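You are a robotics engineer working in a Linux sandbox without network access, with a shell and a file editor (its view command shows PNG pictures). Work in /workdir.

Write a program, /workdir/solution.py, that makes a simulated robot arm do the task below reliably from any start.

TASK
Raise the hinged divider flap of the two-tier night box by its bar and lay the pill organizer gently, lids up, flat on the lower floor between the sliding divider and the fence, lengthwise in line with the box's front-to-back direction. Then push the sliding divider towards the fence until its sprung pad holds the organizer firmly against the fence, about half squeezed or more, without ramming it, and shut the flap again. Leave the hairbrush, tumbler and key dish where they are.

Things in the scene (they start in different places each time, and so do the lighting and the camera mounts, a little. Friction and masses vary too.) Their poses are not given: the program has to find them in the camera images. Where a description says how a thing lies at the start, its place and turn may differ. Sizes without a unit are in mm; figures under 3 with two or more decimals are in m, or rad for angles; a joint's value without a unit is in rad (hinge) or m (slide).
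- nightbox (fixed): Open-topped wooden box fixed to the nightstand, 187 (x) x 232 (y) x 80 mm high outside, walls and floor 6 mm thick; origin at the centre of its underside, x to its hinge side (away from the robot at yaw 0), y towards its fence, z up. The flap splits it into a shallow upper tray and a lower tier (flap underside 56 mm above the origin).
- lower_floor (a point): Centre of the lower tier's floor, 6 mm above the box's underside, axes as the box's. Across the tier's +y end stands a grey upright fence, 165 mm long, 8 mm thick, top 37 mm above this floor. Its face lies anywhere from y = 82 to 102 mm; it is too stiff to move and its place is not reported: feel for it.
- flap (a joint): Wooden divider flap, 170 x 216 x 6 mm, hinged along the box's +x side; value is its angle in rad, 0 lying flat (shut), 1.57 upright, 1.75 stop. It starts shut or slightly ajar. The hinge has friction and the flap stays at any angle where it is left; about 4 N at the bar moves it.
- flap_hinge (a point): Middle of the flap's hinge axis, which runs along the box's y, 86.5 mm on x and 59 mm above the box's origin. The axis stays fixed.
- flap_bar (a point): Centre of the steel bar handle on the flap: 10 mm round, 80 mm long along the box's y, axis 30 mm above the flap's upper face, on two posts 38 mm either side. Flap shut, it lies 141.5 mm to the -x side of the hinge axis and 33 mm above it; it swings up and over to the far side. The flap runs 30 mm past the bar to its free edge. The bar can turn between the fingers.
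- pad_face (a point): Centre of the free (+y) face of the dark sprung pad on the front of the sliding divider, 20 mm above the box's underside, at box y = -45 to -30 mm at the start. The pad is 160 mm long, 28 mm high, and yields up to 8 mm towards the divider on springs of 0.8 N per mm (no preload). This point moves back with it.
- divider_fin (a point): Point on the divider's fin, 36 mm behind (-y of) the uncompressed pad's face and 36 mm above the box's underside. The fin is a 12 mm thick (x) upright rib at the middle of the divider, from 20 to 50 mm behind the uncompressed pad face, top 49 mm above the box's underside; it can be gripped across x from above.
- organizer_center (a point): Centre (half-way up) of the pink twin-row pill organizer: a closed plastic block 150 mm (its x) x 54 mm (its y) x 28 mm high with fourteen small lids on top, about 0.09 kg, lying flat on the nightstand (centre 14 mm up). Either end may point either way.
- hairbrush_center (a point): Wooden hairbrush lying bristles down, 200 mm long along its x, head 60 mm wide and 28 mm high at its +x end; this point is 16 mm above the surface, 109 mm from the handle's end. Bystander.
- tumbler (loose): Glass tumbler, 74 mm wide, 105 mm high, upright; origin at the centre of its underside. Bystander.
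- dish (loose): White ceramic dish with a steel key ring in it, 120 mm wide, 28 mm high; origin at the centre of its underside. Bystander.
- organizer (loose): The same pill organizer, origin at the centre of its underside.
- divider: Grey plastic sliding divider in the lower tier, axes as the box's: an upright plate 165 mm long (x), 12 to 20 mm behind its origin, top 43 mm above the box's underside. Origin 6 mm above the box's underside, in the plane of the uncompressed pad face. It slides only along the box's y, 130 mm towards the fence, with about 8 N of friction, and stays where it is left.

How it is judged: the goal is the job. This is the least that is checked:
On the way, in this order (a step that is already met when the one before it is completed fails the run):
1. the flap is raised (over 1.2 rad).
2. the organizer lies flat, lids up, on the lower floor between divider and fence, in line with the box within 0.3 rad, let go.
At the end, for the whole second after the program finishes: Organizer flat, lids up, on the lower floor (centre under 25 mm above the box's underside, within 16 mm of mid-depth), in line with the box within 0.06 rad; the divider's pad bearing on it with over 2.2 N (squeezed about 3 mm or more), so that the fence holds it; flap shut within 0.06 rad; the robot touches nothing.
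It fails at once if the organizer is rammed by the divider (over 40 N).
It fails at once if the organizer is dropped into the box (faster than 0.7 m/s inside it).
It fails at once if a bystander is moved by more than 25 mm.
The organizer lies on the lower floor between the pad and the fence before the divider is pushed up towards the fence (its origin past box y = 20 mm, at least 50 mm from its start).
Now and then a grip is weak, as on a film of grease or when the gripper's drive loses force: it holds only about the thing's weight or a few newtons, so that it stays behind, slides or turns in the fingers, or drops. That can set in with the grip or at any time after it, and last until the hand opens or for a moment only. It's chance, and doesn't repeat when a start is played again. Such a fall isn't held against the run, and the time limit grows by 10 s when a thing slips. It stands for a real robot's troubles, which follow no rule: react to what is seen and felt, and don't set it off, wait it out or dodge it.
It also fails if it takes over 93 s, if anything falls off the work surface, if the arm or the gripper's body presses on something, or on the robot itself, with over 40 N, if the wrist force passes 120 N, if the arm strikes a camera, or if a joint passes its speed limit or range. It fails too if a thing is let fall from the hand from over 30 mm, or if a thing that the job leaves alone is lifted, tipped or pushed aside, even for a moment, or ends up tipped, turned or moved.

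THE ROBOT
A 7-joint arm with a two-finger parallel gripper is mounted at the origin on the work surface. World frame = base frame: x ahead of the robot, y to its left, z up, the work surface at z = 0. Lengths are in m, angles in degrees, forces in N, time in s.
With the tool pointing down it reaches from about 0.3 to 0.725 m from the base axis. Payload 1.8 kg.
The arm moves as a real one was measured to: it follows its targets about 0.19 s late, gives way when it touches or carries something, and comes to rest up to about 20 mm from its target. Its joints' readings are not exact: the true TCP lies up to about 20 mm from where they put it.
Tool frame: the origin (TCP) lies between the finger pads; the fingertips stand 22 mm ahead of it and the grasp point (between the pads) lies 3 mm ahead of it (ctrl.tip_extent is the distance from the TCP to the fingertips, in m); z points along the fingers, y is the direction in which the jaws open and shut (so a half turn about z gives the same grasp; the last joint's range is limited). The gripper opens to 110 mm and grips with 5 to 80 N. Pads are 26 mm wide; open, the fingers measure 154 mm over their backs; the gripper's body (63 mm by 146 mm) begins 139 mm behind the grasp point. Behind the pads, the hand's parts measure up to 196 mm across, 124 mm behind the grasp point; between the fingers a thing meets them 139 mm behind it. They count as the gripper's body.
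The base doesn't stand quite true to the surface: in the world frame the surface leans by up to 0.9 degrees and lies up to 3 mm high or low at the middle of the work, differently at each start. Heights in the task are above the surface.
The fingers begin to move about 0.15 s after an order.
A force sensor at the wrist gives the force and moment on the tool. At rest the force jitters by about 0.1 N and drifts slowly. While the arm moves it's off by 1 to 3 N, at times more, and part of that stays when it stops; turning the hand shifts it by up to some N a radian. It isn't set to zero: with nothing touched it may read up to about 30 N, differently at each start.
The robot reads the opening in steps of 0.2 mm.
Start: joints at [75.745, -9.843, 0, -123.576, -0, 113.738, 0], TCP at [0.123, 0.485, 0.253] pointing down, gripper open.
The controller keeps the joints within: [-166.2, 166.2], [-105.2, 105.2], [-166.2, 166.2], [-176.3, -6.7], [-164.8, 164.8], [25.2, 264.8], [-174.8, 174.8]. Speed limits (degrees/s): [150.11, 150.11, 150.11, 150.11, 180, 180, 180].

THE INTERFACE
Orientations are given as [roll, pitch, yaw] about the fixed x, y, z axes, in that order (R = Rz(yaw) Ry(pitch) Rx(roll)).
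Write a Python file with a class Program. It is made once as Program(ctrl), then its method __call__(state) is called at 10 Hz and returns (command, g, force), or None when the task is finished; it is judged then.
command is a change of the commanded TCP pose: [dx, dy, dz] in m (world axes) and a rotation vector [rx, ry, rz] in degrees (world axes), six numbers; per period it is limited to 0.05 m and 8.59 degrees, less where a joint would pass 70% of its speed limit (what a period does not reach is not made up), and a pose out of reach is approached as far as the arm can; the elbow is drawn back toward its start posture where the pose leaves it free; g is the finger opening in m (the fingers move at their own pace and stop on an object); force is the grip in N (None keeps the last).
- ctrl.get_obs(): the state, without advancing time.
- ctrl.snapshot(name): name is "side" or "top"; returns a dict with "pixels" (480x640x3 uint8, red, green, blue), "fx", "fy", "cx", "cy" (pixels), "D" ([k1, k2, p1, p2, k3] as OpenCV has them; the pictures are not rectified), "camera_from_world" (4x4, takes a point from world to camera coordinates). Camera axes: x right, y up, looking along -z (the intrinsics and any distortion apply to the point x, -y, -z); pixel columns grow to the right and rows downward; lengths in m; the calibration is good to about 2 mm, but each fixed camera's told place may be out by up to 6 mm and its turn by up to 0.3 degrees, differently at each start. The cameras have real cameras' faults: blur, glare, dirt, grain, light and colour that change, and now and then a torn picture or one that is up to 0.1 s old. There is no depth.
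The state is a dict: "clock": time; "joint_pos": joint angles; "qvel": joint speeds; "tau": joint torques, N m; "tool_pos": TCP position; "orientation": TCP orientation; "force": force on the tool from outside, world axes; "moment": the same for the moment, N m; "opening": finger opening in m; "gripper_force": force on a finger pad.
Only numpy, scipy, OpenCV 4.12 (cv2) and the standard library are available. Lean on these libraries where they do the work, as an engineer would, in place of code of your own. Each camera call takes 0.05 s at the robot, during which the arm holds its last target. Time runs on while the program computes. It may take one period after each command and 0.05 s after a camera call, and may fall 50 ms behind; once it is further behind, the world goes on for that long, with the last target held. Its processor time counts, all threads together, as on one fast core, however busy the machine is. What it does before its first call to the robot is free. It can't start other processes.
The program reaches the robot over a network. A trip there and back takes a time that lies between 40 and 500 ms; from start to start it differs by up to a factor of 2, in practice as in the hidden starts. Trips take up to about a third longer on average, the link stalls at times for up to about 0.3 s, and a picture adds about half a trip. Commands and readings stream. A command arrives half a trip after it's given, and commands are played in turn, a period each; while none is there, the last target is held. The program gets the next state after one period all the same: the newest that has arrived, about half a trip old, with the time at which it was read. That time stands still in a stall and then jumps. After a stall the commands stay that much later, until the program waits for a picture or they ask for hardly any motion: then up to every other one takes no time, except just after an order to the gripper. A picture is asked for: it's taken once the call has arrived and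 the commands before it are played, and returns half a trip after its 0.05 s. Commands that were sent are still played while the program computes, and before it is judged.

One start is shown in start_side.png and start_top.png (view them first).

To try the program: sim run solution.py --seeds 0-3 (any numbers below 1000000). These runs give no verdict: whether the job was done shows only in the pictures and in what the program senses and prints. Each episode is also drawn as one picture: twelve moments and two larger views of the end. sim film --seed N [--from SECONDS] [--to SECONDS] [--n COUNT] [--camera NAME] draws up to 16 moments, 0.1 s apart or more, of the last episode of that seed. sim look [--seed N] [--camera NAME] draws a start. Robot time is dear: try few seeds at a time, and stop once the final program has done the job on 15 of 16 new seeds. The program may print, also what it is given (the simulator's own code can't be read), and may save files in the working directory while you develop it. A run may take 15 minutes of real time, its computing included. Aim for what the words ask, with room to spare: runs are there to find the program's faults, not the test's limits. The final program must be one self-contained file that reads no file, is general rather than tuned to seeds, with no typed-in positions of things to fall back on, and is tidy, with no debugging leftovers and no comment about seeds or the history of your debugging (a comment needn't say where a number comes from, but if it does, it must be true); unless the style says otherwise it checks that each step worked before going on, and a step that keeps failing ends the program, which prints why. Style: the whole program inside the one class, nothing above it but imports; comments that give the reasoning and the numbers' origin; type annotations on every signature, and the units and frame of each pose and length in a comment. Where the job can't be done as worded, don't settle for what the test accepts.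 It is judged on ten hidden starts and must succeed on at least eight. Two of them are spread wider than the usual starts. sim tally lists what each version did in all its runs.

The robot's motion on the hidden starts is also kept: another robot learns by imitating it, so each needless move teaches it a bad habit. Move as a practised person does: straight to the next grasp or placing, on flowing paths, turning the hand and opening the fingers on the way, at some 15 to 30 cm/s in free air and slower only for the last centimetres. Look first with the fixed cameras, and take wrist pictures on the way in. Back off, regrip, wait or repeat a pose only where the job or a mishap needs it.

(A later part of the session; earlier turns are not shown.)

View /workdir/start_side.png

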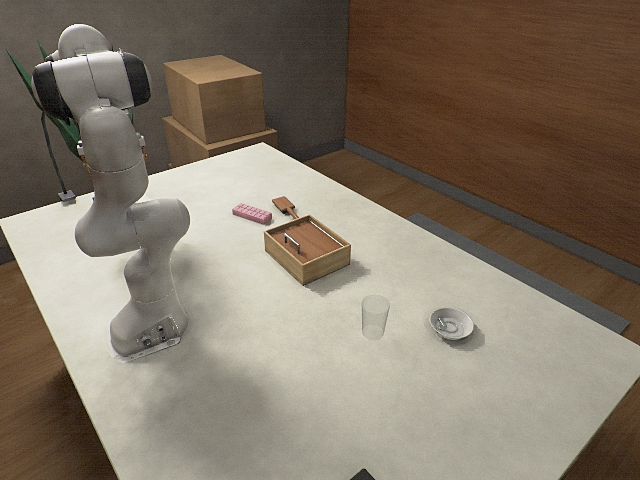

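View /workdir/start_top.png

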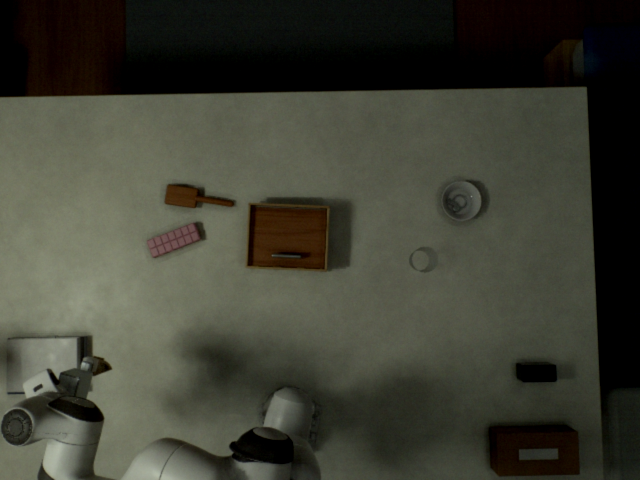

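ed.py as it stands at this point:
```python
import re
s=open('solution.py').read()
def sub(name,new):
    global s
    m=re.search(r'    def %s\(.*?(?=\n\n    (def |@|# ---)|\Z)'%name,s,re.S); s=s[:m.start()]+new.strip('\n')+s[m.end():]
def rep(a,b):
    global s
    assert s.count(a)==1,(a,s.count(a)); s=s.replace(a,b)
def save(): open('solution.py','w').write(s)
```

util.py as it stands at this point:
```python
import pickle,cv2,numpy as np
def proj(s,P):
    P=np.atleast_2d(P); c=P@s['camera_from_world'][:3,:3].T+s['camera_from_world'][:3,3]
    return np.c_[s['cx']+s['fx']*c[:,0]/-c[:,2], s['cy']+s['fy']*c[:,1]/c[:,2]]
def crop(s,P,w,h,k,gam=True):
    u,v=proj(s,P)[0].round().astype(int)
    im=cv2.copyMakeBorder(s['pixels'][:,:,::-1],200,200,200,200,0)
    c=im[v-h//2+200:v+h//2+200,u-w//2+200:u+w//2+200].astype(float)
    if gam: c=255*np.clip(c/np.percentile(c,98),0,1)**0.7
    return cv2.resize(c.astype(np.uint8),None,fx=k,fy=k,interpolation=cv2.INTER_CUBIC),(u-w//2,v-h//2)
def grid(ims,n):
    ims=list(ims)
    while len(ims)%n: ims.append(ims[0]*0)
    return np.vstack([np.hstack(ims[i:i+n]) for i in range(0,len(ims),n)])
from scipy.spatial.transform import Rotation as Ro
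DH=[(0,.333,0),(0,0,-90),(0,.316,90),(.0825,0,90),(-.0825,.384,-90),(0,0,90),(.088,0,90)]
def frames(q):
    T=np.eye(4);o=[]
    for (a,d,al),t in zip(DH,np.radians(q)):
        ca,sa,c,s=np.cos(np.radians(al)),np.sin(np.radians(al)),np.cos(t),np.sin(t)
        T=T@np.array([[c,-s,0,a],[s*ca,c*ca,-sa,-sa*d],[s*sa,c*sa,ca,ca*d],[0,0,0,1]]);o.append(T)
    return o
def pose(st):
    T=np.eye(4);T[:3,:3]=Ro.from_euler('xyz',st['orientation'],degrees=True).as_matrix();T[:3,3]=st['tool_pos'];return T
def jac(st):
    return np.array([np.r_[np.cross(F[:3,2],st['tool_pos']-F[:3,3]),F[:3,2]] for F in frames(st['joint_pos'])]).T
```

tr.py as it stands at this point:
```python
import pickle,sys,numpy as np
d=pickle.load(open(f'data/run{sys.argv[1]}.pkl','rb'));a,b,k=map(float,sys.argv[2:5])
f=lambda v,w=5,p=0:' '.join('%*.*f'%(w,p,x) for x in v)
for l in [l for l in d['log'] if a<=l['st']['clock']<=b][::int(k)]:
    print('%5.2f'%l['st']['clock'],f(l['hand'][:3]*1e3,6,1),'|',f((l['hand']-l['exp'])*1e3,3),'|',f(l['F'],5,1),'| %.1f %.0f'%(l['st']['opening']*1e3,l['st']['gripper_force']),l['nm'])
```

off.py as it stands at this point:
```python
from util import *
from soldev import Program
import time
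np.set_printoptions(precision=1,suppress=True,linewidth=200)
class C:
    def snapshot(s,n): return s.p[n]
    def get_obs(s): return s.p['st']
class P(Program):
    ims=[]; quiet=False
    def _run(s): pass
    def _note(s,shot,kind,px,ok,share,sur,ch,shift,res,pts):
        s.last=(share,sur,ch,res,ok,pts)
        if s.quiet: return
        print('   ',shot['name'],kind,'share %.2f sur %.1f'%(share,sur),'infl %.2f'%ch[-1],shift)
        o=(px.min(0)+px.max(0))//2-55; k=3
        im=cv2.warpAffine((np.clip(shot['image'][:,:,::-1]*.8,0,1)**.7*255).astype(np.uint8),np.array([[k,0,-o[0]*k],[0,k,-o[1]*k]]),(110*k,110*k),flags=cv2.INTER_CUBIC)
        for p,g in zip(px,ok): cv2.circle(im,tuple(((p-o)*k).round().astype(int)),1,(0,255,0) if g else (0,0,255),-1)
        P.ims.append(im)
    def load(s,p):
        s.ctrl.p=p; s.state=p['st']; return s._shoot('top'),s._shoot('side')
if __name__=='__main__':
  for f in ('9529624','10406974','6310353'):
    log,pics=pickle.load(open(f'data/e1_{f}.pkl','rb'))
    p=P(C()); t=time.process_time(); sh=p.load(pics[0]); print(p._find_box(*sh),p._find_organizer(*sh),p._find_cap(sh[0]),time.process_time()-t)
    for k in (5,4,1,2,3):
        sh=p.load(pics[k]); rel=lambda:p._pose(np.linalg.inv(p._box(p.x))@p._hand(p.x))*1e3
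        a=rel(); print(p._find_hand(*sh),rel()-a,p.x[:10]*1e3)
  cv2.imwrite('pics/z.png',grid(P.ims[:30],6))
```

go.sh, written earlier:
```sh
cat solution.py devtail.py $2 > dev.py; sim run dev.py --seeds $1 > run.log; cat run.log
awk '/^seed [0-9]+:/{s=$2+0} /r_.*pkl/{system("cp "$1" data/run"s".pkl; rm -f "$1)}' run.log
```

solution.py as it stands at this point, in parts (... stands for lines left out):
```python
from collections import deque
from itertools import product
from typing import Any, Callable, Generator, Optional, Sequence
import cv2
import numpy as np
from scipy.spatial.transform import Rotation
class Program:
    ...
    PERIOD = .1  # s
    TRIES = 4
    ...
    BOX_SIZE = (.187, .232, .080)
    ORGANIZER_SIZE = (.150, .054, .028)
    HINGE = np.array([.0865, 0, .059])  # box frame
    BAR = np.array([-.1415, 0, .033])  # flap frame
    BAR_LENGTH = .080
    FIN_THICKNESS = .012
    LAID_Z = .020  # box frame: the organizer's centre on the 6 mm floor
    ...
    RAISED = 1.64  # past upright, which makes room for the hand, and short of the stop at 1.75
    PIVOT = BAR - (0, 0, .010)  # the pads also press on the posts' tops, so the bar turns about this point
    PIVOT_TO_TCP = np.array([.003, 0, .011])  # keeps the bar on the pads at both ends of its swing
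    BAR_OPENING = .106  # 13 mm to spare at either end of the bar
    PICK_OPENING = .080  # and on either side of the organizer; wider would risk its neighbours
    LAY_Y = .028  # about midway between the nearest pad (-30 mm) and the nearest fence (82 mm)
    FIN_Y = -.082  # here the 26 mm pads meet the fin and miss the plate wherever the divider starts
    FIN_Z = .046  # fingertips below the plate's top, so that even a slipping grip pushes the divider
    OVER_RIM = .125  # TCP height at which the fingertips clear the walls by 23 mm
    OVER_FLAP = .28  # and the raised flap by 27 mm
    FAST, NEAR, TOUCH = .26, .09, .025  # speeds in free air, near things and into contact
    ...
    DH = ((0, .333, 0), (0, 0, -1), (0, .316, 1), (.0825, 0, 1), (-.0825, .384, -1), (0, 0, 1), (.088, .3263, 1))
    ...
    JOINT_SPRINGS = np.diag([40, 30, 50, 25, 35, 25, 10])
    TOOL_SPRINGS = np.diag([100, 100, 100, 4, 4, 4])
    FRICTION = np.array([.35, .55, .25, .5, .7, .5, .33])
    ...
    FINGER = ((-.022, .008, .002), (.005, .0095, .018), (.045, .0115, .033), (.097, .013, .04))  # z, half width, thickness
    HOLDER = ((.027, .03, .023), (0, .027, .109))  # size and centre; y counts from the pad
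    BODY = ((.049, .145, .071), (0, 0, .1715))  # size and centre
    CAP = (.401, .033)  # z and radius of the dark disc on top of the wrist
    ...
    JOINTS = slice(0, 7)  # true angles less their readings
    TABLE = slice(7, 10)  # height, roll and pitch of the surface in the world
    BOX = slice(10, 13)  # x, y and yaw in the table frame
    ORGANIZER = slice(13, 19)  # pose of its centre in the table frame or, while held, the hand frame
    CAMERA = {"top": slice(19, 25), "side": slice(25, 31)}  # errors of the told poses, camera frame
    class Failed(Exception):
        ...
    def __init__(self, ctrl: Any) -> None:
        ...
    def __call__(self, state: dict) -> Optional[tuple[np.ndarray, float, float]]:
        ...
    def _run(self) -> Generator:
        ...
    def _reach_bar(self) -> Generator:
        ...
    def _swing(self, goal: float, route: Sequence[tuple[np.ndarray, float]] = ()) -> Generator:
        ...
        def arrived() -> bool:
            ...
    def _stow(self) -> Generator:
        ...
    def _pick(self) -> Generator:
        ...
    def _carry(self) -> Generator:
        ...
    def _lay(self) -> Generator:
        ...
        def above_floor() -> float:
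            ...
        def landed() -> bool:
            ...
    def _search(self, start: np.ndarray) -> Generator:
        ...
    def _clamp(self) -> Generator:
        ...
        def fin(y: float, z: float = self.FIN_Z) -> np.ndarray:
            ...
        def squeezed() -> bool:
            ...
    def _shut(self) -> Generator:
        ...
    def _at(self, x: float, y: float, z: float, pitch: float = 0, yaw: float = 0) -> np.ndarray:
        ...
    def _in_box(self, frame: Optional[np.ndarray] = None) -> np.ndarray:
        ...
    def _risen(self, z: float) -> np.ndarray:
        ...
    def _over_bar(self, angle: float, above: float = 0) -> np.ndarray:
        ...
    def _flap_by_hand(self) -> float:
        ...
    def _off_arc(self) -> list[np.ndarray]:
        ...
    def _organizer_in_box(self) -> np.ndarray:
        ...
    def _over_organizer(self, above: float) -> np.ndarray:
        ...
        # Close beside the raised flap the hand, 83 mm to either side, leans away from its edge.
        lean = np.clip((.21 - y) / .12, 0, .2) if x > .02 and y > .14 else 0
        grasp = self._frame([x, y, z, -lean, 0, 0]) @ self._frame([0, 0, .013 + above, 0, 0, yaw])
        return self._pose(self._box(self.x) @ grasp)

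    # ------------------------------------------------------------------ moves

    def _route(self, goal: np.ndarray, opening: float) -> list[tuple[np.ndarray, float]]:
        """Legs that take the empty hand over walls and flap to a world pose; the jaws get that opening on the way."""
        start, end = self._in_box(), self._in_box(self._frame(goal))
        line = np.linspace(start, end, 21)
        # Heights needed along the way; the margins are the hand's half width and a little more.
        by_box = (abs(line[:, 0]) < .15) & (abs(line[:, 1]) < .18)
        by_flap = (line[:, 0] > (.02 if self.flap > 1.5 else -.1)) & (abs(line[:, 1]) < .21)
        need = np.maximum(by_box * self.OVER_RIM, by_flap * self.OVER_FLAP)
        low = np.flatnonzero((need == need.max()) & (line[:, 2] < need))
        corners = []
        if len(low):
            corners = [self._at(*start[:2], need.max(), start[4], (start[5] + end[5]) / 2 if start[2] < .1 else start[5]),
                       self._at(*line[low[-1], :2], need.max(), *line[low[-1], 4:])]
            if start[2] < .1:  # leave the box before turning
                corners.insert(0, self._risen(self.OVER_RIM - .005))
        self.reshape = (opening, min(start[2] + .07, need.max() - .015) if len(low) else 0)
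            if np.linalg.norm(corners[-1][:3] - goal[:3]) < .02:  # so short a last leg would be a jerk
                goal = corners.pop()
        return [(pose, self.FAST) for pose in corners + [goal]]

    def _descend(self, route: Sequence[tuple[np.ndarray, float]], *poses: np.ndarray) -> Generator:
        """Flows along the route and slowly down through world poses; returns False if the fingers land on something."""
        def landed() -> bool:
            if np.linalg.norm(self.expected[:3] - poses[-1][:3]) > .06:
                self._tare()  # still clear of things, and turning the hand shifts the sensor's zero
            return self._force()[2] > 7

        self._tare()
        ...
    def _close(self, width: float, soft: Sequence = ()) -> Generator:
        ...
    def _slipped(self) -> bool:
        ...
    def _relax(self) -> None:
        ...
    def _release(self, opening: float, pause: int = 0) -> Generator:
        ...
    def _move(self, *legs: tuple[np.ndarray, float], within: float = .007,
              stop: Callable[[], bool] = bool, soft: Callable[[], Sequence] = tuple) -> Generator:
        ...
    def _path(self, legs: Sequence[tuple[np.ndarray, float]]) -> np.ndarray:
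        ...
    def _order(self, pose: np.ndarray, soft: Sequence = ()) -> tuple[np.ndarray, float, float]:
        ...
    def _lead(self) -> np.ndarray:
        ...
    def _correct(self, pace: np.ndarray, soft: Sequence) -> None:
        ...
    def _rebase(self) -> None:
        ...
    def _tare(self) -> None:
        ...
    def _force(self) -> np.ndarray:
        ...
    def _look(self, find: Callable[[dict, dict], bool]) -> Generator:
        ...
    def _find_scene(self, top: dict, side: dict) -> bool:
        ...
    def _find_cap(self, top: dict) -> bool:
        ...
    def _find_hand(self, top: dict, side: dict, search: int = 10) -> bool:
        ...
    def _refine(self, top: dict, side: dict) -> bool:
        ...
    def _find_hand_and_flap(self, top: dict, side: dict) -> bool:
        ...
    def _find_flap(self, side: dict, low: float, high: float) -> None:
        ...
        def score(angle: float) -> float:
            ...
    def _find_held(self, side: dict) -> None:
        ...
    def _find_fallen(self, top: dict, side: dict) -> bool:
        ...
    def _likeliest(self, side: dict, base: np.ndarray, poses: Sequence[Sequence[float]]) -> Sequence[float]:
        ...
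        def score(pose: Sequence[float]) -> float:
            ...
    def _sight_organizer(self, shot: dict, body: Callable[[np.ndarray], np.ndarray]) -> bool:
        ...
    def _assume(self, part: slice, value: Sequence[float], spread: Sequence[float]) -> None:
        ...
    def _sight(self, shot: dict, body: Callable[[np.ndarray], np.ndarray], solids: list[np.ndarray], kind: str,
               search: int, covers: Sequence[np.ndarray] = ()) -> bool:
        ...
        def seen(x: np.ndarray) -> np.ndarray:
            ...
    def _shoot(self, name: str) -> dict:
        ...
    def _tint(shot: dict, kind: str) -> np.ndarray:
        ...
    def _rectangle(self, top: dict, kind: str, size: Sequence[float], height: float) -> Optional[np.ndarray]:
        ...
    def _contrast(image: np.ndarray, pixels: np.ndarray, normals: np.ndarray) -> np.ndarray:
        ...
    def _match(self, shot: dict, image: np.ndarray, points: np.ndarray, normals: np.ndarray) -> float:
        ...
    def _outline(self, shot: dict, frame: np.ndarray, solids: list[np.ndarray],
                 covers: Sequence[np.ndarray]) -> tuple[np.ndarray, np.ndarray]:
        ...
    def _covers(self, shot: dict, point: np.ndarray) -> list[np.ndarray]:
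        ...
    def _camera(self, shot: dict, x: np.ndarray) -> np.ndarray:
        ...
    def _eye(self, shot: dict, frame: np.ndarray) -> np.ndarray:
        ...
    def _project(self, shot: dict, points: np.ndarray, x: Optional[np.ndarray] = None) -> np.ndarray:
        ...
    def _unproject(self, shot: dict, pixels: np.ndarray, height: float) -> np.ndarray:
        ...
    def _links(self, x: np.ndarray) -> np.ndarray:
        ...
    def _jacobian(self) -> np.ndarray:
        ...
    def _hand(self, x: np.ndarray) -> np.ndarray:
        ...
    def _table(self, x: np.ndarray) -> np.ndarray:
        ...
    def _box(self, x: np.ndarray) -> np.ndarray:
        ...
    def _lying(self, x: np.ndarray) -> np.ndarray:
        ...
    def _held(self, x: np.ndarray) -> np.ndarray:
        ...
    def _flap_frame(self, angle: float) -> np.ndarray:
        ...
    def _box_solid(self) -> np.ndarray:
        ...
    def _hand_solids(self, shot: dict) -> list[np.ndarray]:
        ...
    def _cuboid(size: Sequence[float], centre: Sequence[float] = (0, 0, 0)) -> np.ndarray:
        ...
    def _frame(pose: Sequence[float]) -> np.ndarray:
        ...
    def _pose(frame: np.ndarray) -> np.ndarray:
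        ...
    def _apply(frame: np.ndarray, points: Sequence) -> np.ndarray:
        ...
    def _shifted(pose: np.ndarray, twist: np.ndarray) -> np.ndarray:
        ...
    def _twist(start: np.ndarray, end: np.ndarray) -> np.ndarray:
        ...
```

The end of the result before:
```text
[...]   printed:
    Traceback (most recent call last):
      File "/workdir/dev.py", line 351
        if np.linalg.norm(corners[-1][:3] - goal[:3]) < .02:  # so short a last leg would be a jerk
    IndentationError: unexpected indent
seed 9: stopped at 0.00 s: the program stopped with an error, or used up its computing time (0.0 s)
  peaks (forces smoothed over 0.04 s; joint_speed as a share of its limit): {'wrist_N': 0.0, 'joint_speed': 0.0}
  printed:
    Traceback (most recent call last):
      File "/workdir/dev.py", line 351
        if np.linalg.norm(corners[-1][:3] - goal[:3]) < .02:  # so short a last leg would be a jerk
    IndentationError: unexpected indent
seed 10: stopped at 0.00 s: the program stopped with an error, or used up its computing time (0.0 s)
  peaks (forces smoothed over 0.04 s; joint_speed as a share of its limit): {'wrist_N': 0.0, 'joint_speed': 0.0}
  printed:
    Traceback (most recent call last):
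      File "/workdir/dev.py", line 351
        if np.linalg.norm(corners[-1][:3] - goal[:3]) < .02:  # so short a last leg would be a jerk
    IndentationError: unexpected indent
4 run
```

```bash
cd /workdir; python3 - <<'E'
from ed import *
sub('_route','''
    def _route(self, goal: np.ndarray, opening: float) -> list[tuple[np.ndarray, float]]:
        """Legs that take the empty hand over walls and flap to a world pose; the jaws get that opening on the way."""
        start, end = self._in_box(), self._in_box(self._frame(goal))
        line = np.linspace(start, end, 21)
        # Heights needed along the way; the margins around box and flap leave room for the fingers.
        by_box = (abs(line[:, 0]) < .15) & (abs(line[:, 1]) < .18)
        by_flap = (line[:, 0] > (.02 if self.flap > 1.5 else -.1)) & (abs(line[:, 1]) < .21)
        need = np.maximum(by_box * self.OVER_RIM, by_flap * self.OVER_FLAP)
        height = need.max()
        low = line[(need == height) & (line[:, 2] < need)]
        poses = [goal]
        if len(low):
            inside = start[2] < .1  # then the hand leaves the box before it turns, and turns as it rises on
            poses = [self._at(*start[:2], height, start[4], (start[5] + end[5]) / 2 if inside else start[5]),
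                     self._at(*low[-1, :2], height, *low[-1, 4:])]
            if inside and height > self.OVER_RIM:
                poses.insert(0, self._risen(self.OVER_RIM))
            if np.linalg.norm(poses[-1][:3] - goal[:3]) > .02:  # a shorter last leg would only be a jerk
                poses.append(goal)
        self.reshape = (opening, min(start[2] + .07, height - .015) if len(low) else 0)
        return [(pose, self.FAST) for pose in poses]
''')
save()
E
sed -i 's/; sim run/; python3 -m py_compile dev.py || exit; sim run/' go.sh; bash go.sh 7-10 t_f.py | grep -v "t=0.2"
```

```text
seed 7: ran (51.03 s, 0.51 s of it while the program computed)
  peaks (forces smoothed over 0.04 s; joint_speed as a share of its limit): {'wrist_N': 18.74, 'joint_speed': 0.34}
  printed:
       t=4.3 top dark share 1.00 sur 1.4 [0 2] [-1.6  0.4  0.9]
       t=4.3 side any share 0.73 sur 4.5 [-3  3] [-13.3  -0.2  -6.3]
      t=6.1 close 0.08 True err [-3. -0. -2. -2.  4.  2.] F [-0.6 -0.4 -0.3] g 40 flap 0.02
      FAULT t=6.7 [-47.  -5. 116. -11.  22.   1.]
      t=7.4 relax _swing [ 26.  -3. 208.  10. -36.  -0.] F [0.1 0.7 0.7] flap 0.98 open 73.4 
    The bar was missed or has slipped; looking for it.
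       t=9.1 top dark share 0.97 sur 6.6 [-1  1] [-0.7  0.5  1. ]
       t=9.1 side any share 0.66 sur 2.4 [-1  0] [-1.7 -0.3  0.4]
      t=11.8 close 0.08 True err [-2.  0. -2. -1.  2. -4.] F [-1.2 -2.1  0.7] g 40 flap 0.40
      t=13.8 relax _swing [124.  -8. 210.   5.  -4. -14.] F [-3.2 -0.9  1.6] flap 1.65 open 79.9 
       t=17.8 top dark share 0.85 sur 1.7 [1 0] [-0.9  0.2 -0.6]
       t=17.8 side any share 0.74 sur 8.6 [-1  1] [-1.4  2.3 -2.9]
      t=19.4 close 0.054 True err [ 1. -0.  2. -8.  1. -2.] F [-1.   0.8  2.3] g 40 flap 1.71
      FAULT t=19.4 [109. 347.  29.  -5.  -4. 343.]
    The organizer was missed or has slipped; looking for it.
       t=20.9 side pink share 1.00 sur 2.8 [-1 -1] [ 0.2  0.2 -0.4]
       t=22.3 top dark share 0.72 sur 3.7 [0 1] [-0.4 -0.1 -0.1]
       t=22.3 side any share 0.69 sur 3.2 [0 1] [-0.5  0.3 -0.9]
      t=23.3 relax _pick [107. 347.  27.   0.   7. 345.] F [-3.7 -2.4  7.1] flap 1.71 open 79.9 
    The organizer was missed or has slipped; looking for it.
       t=24.8 side pink share 1.00 sur 1.3 [0 0] [ 0.  0. -0.]
       t=26.0 top dark share 0.90 sur 1.0 [0 0] [0.1 0.  0. ]
       t=26.0 side any share 0.74 sur 0.7 [0 0] [-0.2  0.1 -0.3]
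      t=27.6 close 0.054 True err [-2. -1.  0. -6.  2.  5.] F [ 0.1  0.9 -2.4] g 40 flap 1.71
       t=30.4 side pink share 1.00 sur 2.2 [-1 -1] [-0.   0.1  0.1]
      t=32.1 relax _lay [ 0. 28. 31. -2.  2. -0.] F [-2.  -0.3  4.7] flap 1.71 open 51.8 [-3. 28. 22. -1. -1. -0.]
      t=36.0 close 0.012 True err [-2. -0. -3. -7. -2.  1.] F [-2.7  0.4  2. ] g 40 flap 1.71
      FAULT t=36.0 [   -3.   -82.    42.    -6.     1. -1575.]
      t=39.4 relax _clamp [   -1.    21.    45.     4.     1. -1577.] F [  0.1 -17.3  -0.5] flap 1.71 open 15.1 
      t=44.5 close 0.08 True err [ 0.  0. -5.  0.  0. -0.] F [ 0.1 -1.7 -1.6] g 40 flap 1.71
      FAULT t=44.5 [133.  -4. 202.  -2.   0.   3.]
      t=47.5 relax _swing [-55.  -4.  86.   1.   5.   2.] F [-2.5  0.1 11.1] flap 0.00 open 85.9 
    Done: the organizer is clamped and the flap is shut.
    [-0.0052  0.0023  0.0069 -0.003   0.0113 -0.0281  0.0164  0.0018  0.0089 -0.0058  0.4702 -0.0913 -0.1342]
    /workdir/data/r_8695935.pkl
seed 8: ran (53.88 s, 0.45 s of it while the program computed)
  peaks (forces smoothed over 0.04 s; joint_speed as a share of its limit): {'wrist_N': 19.83, 'joint_speed': 0.42}
  printed:
       t=0.3 top wood share 1.00 sur 0.3 [-1  0] [ 2.2 -2.2  0.5]
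       t=0.3 top pink share 1.00 sur 0.4 [-2  0] [0.2 0.1 0.2]
       t=0.3 side wood share 1.00 sur 0.8 [1 1] [-1.4  0.5 -1.2]
       t=0.3 side pink share 1.00 sur 2.9 [0 1] [-1.1 -1.2  1. ]
       t=0.3 top dark share 0.65 sur 1.0 [ 1 -2] [-2.4 -6.9 -6.5]
       t=4.6 top dark share 0.88 sur 1.4 [1 1] [ 0.4 -2.4  3.1]
       t=4.6 side any share 0.72 sur 5.0 [-2  0] [-8.2  1.9 -0.3]
      t=6.5 close 0.08 True err [-2.  0. -2.  1.  5. -1.] F [-0.1 -0.6 -1.2] g 40 flap 0.04
      FAULT t=8.0 [ 41.  -6. 208.  -0.   1.  -4.]
      t=8.5 relax _swing [120.  -5. 216.  -4. -27.  -0.] F [ 0.2  0.2 -0.4] flap 1.61 open 88.1 
       t=12.3 top dark share 0.95 sur 0.1 [0 0] [-0.1  0.  -0.1]
       t=12.3 side any share 0.80 sur 7.8 [-1  1] [-1.7  3.4 -3.1]
      t=16.6 close 0.08 True err [-0. -0. -4.  8.  6. -4.] F [-0.7 -1.   0.2] g 41 flap 1.41
      t=17.5 relax _swing [119.  -3. 205.  -4.   1.   0.] F [-3.1 -3.2 -0.4] flap 1.62 open 74.2 
      t=21.9 close 0.054 True err [-2. -1. -2. -5.  3. -6.] F [-1.2 -0.8  4.2] g 40 flap 1.62
      FAULT t=22.9 [   82.   332.   129.    12.    -3. -1038.]
    The organizer was missed or has slipped; looking for it.
       t=27.2 top pink share 0.99 sur 1.3 [-3  1] [ 0.   0.  -0.1]
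       t=27.2 side pink share 1.00 sur 5.3 [0 2] [ 0.4  0.1 -0.2]
       t=30.6 top dark share 0.80 sur 13.1 [1 1] [-0.5 -0.1  0. ]
       t=30.6 side any share 0.85 sur 0.1 [0 0] [-0.1  0.1 -0. ]
      t=32.4 close 0.054 True err [-2.  1. -2. -1.  6. -0.] F [-0.5  0.3  2. ] g 40 flap 1.54
       t=34.8 side pink share 0.85 sur 1.4 [ 0 -1] [0.  0.1 0.1]
      t=36.5 relax _lay [-3. 28. 30. -1.  0. -0.] F [-1.3  0.2  3.3] flap 1.54 open 51.8 [-2. 28. 23. -0.  4.  3.]
      t=40.5 close 0.012 True err [-2. -0. -0. -8.  0.  4.] F [-1.6 -0.3  2. ] g 40 flap 1.54
      t=43.5 relax _clamp [   -3.     9.    42.     5.    -0. -1576.] F [ -1.9 -18.7  -2.2] flap 1.54 open 10.1 
      t=47.9 close 0.08 True err [-0. -1. -2.  6.  7. -3.] F [-1.2 -1.3 -0.4] g 40 flap 1.54
      t=50.4 relax _swing [-50.  -2.  88.  -7.   2.  -2.] F [-2.9  3.6 11.5] flap 0.00 open 80.4 
    Done: the organizer is clamped and the flap is shut.
    [-0.0059  0.0076  0.0022 -0.0042  0.0114 -0.0232  0.0085 -0.0022 -0.0004  0.0013  0.4566 -0.1412  0.1417]
    /workdir/data/r_9947992.pkl
seed 9: ran (23.14 s, 0.18 s of it while the program computed)
  peaks (forces smoothed over 0.04 s; joint_speed as a share of its limit): {'wrist_N': 7.06, 'joint_speed': 0.26}
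  printed:
       t=4.5 top dark share 1.00 sur 4.4 [-1  3] [-5.   3.8 -2.4]
       t=4.5 side any share 0.75 sur 3.5 [-3  1] [-5.6  7.9 -3. ]
      t=6.3 close 0.08 True err [-2. -0. -2. -1.  6. -2.] F [-1.1 -0.7  1.5] g 40 flap 0.14
      t=8.3 relax _swing [120.  -1. 214.  -2. -54.   3.] F [-3.5  0.6  3. ] flap 1.62 open 79.9 
       t=11.7 top dark share 0.95 sur 4.0 [ 0 -1] [ 0.4 -0.4  0.3]
       t=11.7 side any share 0.76 sur 0.7 [0 0] [-0.1  0.7 -0. ]
      t=13.4 close 0.054 True err [-2.  1. -3.  5.  3. -1.] F [-0.9  0.1  2.3] g 40 flap 1.64
      FAULT t=15.3 [-12.  69. 122.   7.   0.  -9.]
    The organizer was missed or has slipped; looking for it.
    Stopped: the organizer has fallen and is not seen lying on its broad side.
    [-0.0038  0.0041  0.0027 -0.0057  0.0204 -0.0218  0.01   -0.0001 -0.0042  0.0013  0.5785 -0.1289  0.1373]
    /workdir/data/r_8474178.pkl
seed 10: ran (39.34 s, 0.97 s of it while the program computed)
  peaks (forces smoothed over 0.04 s; joint_speed as a share of its limit): {'wrist_N': 16.83, 'joint_speed': 0.36}
  printed:
       t=4.2 top dark share 1.00 sur 2.8 [0 3] [-3.   0.8  0.1]
       t=4.2 side any share 0.73 sur 5.6 [-3  0] [-9.3  1.9  0.6]
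      t=5.9 close 0.08 True err [-2.  0. -2. -2.  5. -1.] F [-0.1 -2.  -0.2] g 40 flap 0.12
      t=7.9 relax _swing [120.  -7. 212.   6.  -9.  -7.] F [-3.3  0.1  2.8] flap 1.62 open 79.9 
       t=11.3 top dark share 0.85 sur 3.0 [1 1] [-1.8  0.8 -1.9]
       t=11.3 side any share 0.71 sur 3.3 [-1  0] [-1.5  1.8 -1.2]
      t=12.4 relax _pick [   7.  359.   25.   -7.    1. -109.] F [-0.2 -2.3  7.8] flap 1.68 open 79.9 
    The organizer was missed or has slipped; looking for it.
       t=13.8 side pink share 1.00 sur 1.2 [0 0] [ 0.   0.1 -0.1]
       t=14.9 top dark share 0.85 sur 1.1 [ 0 -1] [ 0.1 -0.1  0.1]
       t=14.9 side any share 0.66 sur 0.3 [0 0] [-0.2 -0.3 -0.2]
      t=16.6 close 0.054 True err [-1. -1. -2. -5.  0. -0.] F [ 0.4  0.8 -1.5] g 40 flap 1.68
      FAULT t=18.1 [ -1. 183. 126.  -6.  12. -25.]
    The organizer was missed or has slipped; looking for it.
       t=21.1 top pink share 0.61 sur 4.7 [5 1] [-0.1 -0.2  0.2]
       t=21.1 side pink share 0.55 sur 2.7 [ 0 -1] [-0.1  0.1  0. ]
       t=24.5 top dark share 0.90 sur 1.5 [1 0] [-0.  -0.1  0. ]
       t=24.5 side any share 0.77 sur 1.3 [0 0] [ 0.3 -0.  -0.1]
      t=26.2 close 0.054 True err [-2. -0. -2.  5.  3.  0.] F [0.  0.1 0.2] g 40 flap 1.68
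       t=29.3 side pink share 0.21 sur 13.6 [-5 -3] [-0.1  0.2  0.2]
       t=29.3 side pink share 0.27 sur 0.3 [-1  1] [-0. -0. -0.]
      t=30.3 relax _stow [-3. 25. 82. -2.  7. -6.] F [-0.5 -0.   8.8] flap 1.68 open 57.6 
       t=31.4 side pink share 0.21 sur 9.6 [-1 -5] [0.1 0.2 0.2]
       t=31.4 side pink share 0.24 sur 0.4 [-3  1] [-0.  0.  0.]
      t=32.5 relax _stow [-6. 24. 82. -6.  6. -4.] F [-1.6 -0.8  8.9] flap 1.68 open 57.6 
       t=33.7 side pink share 0.27 sur 7.0 [-3  4] [-0.2 -0.2 -0.1]
       t=33.7 side pink share 0.29 sur 0.9 [ 5 -2] [ 0. -0. -0.]
      t=34.6 relax _stow [-7. 26. 82. -3. 11. -1.] F [-0.5 -0.5  9.9] flap 1.68 open 57.6 
       t=35.8 side pink share 0.12 sur 7.8 [ 0 -4] [0.1 0.2 0.2]
       t=35.8 side pink share 0.20 sur 0.1 [-1  0] [0. 0. 0.]
      t=36.8 relax _stow [-4. 27. 82. -3.  2. -4.] F [-2.2 -0.7 12.9] flap 1.68 open 57.6 
    Stopped: something keeps the organizer from reaching the lower floor.
    [ 0.0009  0.0028  0.0008 -0.0072  0.0163 -0.0304  0.0159 -0.0008  0.0048  0.0038  0.4994 -0.0379 -0.175 ]
    /workdir/data/r_4393154.pkl
seed 7 drawn, picture: /workdir/pics/film_31_7.png
seed 8 drawn, picture: /workdir/pics/film_31_8.png
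seed 9 drawn, picture: /workdir/pics/film_31_9.png
seed 10 drawn, picture: /workdir/pics/film_31_10.png
4 run
```

```bash
cd /workdir; python3 -c "
from util import *
ims=[]
for i,ks in ((9,(6,7,-2,-1)),(10,(9,10,11,12,13,14,-2,-1))):
    d=pickle.load(open(f'data/run{i}.pkl','rb'))
    ims+=[crop(d['pics'][k][1],[d['x'][10],d['x'][11]+.05,.08],120,110,4)[0] for k in ks]
cv2.imwrite('pics/z.png',grid(ims,4))"; python3 tr.py 10 10.5 12.8 1;python3 tr.py 8 16.2 17.8 1
```

View /workdir/pics/z.png

```text
10.57    7.9  340.4   98.0 |  -6   1  -6 -10   3   5 |   0.1   0.4  -0.6 | 79.9 0 _stow/_pick/_move
10.67    4.5  347.2   89.1 |  -8   1  -8  -9   5   6 |  -0.5  -0.2  -0.4 | 79.9 0 _stow/_pick/_move
10.78    2.4  351.9   83.1 |  -8   1  -9  -7   5   6 |  -0.7   0.1   0.8 | 79.9 0 _stow/_pick/_move
10.88    2.2  354.4   81.1 |  -7   1  -7  -5   4   6 |  -0.9  -0.3   0.2 | 79.9 0 _stow/_pick/_move
10.97    3.1  356.5   80.9 |  -6   0  -4  -3   2   6 |   0.0   0.3   0.6 | 79.9 0 _stow/_pick/_move
11.07    5.0  363.8   77.9 |   0   0   0  -0   0  -0 |   0.5  -0.2   0.2 | 79.9 0 _stow/_pick/_descend/_move
11.47    5.8  363.8   77.7 |   1   0  -0   0  -1  -1 |   0.6  -0.1   0.1 | 79.9 0 _stow/_pick/_descend/_move
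11.56    5.9  363.6   77.5 |   1   0   1   0  -1  -1 |   0.3   0.0   0.3 | 79.9 0 _stow/_pick/_descend/_move
11.66    6.4  362.7   76.3 |   0   1   4   0  -1  -1 |   0.2   0.5   0.6 | 79.9 0 _stow/_pick/_descend/_move
11.77    7.9  360.9   71.8 |   1   0   6  -0  -1  -4 |   0.3   0.4   0.8 | 79.9 0 _stow/_pick/_descend/_move
11.86    9.6  358.9   64.9 |   2  -1   7  -1  -1  -7 |   0.2  -0.2   1.7 | 79.9 0 _stow/_pick/_descend/_move
11.96   10.5  357.3   54.8 |   3  -2   5  -3   0  -9 |   1.6  -0.5   0.2 | 79.9 0 _stow/_pick/_descend/_move
12.07   10.0  356.6   43.3 |   2  -3   1  -5   1  -9 |   0.4   1.0  -0.3 | 79.9 0 _stow/_pick/_descend/_move
12.17    8.8  357.0   34.3 |   1  -2  -3  -6   2  -7 |   1.0  -0.5   0.3 | 79.9 0 _stow/_pick/_descend/_move
12.27    7.7  357.9   28.0 |  -1  -1  -4  -7   2  -5 |   0.8  -0.6  -0.1 | 79.9 0 _stow/_pick/_descend/_move
12.36    7.4  358.6   25.0 |   0   0   0   0   0   0 |  -0.2  -2.3   7.8 | 79.9 5 _stow/_pick/_release
12.46    7.6  358.7   25.4 |   0   0   0  -0  -1   0 |  -0.1  -1.4   3.5 | 79.9 2 _stow/_search/_move
12.57    7.6  358.6   25.4 |   0   0   0  -1  -2   1 |  -0.5  -1.0   3.7 | 79.9 1 _stow/_search/_move
12.66    7.7  358.7   25.6 |   0   0  -1  -1  -3   1 |  -0.2  -1.2   2.2 | 79.9 1 _stow/_search/_move
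12.76    8.1  359.2   26.9 |   1   1  -5  -0  -5   2 |   0.6   0.0   0.4 | 79.9 0 _stow/_search/_move
16.23   90.5    0.5  207.2 |   1   0  -7   7   3  -2 |  -0.1  -0.1   0.4 | 106.1 0 _stow/_pick/_swing/_close/_close
16.34   91.2    0.8  207.1 |   1   1  -6   7   1  -2 |   0.1   0.2   0.4 | 103.0 0 _stow/_pick/_swing/_close/_close
16.44   91.8   -3.0  207.3 |   2  -3  -6  -2  -2   0 |   1.3   1.9   0.4 | 75.6 25 _stow/_pick/_swing/_close/_close
16.53   91.9   -2.6  207.2 |   2  -3  -6   2  -4  -1 |  -0.9  -1.6   1.0 | 74.2 41 _stow/_pick/_swing/_close/_close
16.63   91.9   -2.7  207.2 |   2  -3  -6   2  -4  -1 |  -0.7  -1.0   0.2 | 74.2 41 _stow/_pick/_swing/_move
16.73   91.9   -2.7  207.3 |   2  -3  -6   3  -4  -1 |  -0.3  -1.1  -0.5 | 74.2 41 _stow/_pick/_swing/_move
16.84   91.9   -2.7  207.3 |   0  -3  -6   3  -4  -1 |  -0.4  -1.2  -1.3 | 74.2 41 _stow/_pick/_swing/_move
16.94   92.1   -2.6  207.4 |  -5  -3  -6   3  -5  -1 |  -1.3  -1.7  -2.6 | 73.9 41 _stow/_pick/_swing/_move
17.03   92.2   -2.5  207.5 | -13  -2  -5   3  -5  -1 |  -2.6  -3.3  -4.7 | 73.9 41 _stow/_pick/_swing/_move
17.14   93.7   -2.4  207.5 | -20  -2  -3   3  -2   0 |  -3.4  -3.7  -5.0 | 73.9 41 _stow/_pick/_swing/_move
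17.23   99.4   -2.4  207.4 | -20  -2  -2   1  -0  -0 |  -3.9  -4.8  -2.9 | 73.9 41 _stow/_pick/_swing/_move
17.34  108.3   -2.4  206.7 | -15  -2  -2  -2   0  -0 |  -2.4  -4.1  -1.6 | 74.2 41 _stow/_pick/_swing/_move
17.44  114.7   -2.5  205.9 | -12  -3  -2  -3   1   0 |  -2.7  -3.9  -0.6 | 74.2 41 _stow/_pick/_swing/_move
17.54  118.9   -2.6  205.2 |   0   0   0  -0   0  -0 |  -3.1  -3.2  -0.4 | 74.2 40 _stow/_pick/_swing/_release
17.60  120.7   -2.6  204.9 |   2  -0  -0  -0   1   0 |  -3.4  -2.9  -0.4 | 74.2 40 _stow/_pick/_swing/_release
17.60  120.7   -2.6  204.9 |   2  -0  -0  -0   1   0 |  -3.4  -2.9  -0.4 | 74.2 40 _stow/_pick/_swing/_release
```

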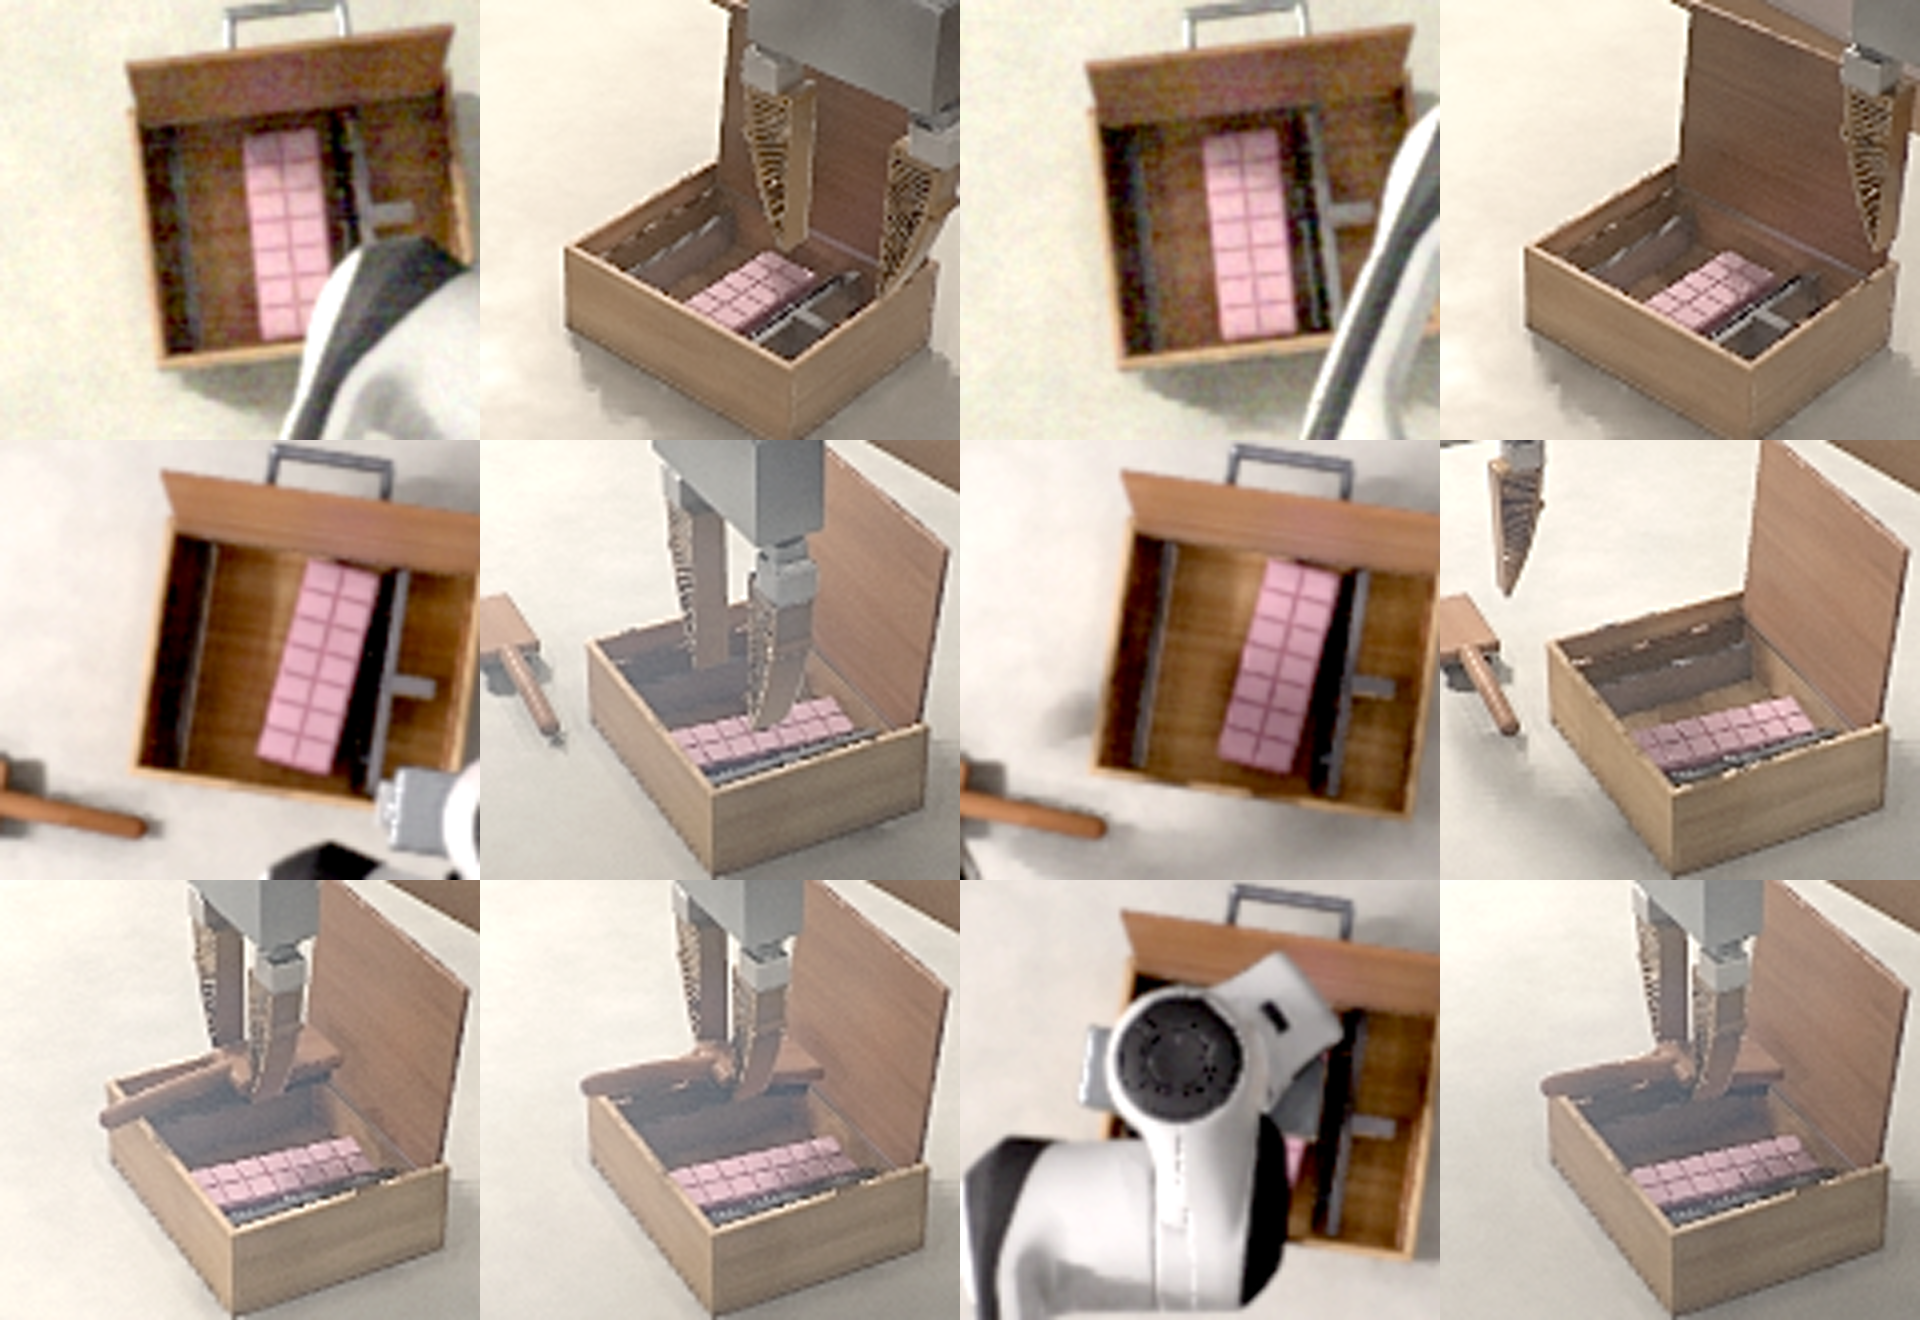

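```bash
cd /workdir; cat > col.py <<'E'
from off import *
np.set_printoptions(precision=2)
for i in range(12):
    d=pickle.load(open(f'data/s{i}.pkl','rb'))
    p=P(C());p.quiet=True;sh=p.load(dict(top=d['top'][0],side=d['side'][0],st=d['st']));p._find_scene(*sh);o=[]
    for s in sh:
        for fr,sz,c in((p._lying(p.x),(.13,.04,0),(0,0,.014)),(p._box(p.x),(.1,.15,0),(.02,0,.062)),(p._lying(p.x),(.13,.015,0),(0,.05,.014))):
            m=cv2.fillConvexPoly(np.zeros((480,640),np.uint8),cv2.convexHull(np.int32(p._project(s,p._apply(fr,p._cuboid(sz,c))))),1)>0
            r,g,b=np.median(s['image'][m],0);o.append(np.array([r-g,b-g])/((r+g+b)/3+.15))
    print(i,*o)
E
python3 col.py
```

```text
0 [0.26 0.12] [ 0.43 -0.29] [ 0.01 -0.01] [0.19 0.1 ] [ 0.3  -0.18] [-0.01 -0.  ]
1 [0.28 0.09] [ 0.39 -0.24] [ 0. -0.] [0.18 0.07] [ 0.27 -0.15] [-0.01  0.01]
2 [0.34 0.1 ] [ 0.77 -0.54] [-0.02  0.01] [0.18 0.06] [ 0.29 -0.21] [-0.02  0.  ]
3 [0.24 0.09] [ 0.38 -0.34] [ 0.   -0.03] [0.16 0.1 ] [ 0.27 -0.19] [-0.  0.]
4 [0.25 0.07] [ 0.44 -0.41] [-0.01 -0.01] [ 0.15 -0.  ] [ 0.26 -0.26] [ 0.01 -0.05]
5 [0.27 0.11] [ 0.41 -0.24] [0.01 0.  ] [0.01 0.03] [ 0.03 -0.02] [-0.02  0.03]
6 [0.37 0.12] [ 0.84 -0.39] [-0.01 -0.  ] [ 0.23 -0.  ] [ 0.33 -0.24] [-0.01  0.01]
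7 [0.28 0.11] [ 0.46 -0.39] [0.01 0.01] [0.11 0.04] [ 0.23 -0.17] [-0.01  0.03]
8 [0.32 0.14] [ 0.87 -0.46] [-0.02  0.01] [0.18 0.08] [ 0.27 -0.16] [-0.   -0.02]
9 [0.24 0.14] [ 0.35 -0.22] [0.   0.01] [0.12 0.07] [ 0.21 -0.12] [-0.02  0.01]
10 [0.26 0.12] [ 0.45 -0.29] [0.01 0.01] [0.18 0.1 ] [ 0.27 -0.16] [ 0. -0.]
11 [0.21 0.13] [ 0.32 -0.2 ] [-0.01  0.02] [-0.01  0.08] [ 0.21 -0.15] [-0.09  0.07]
```

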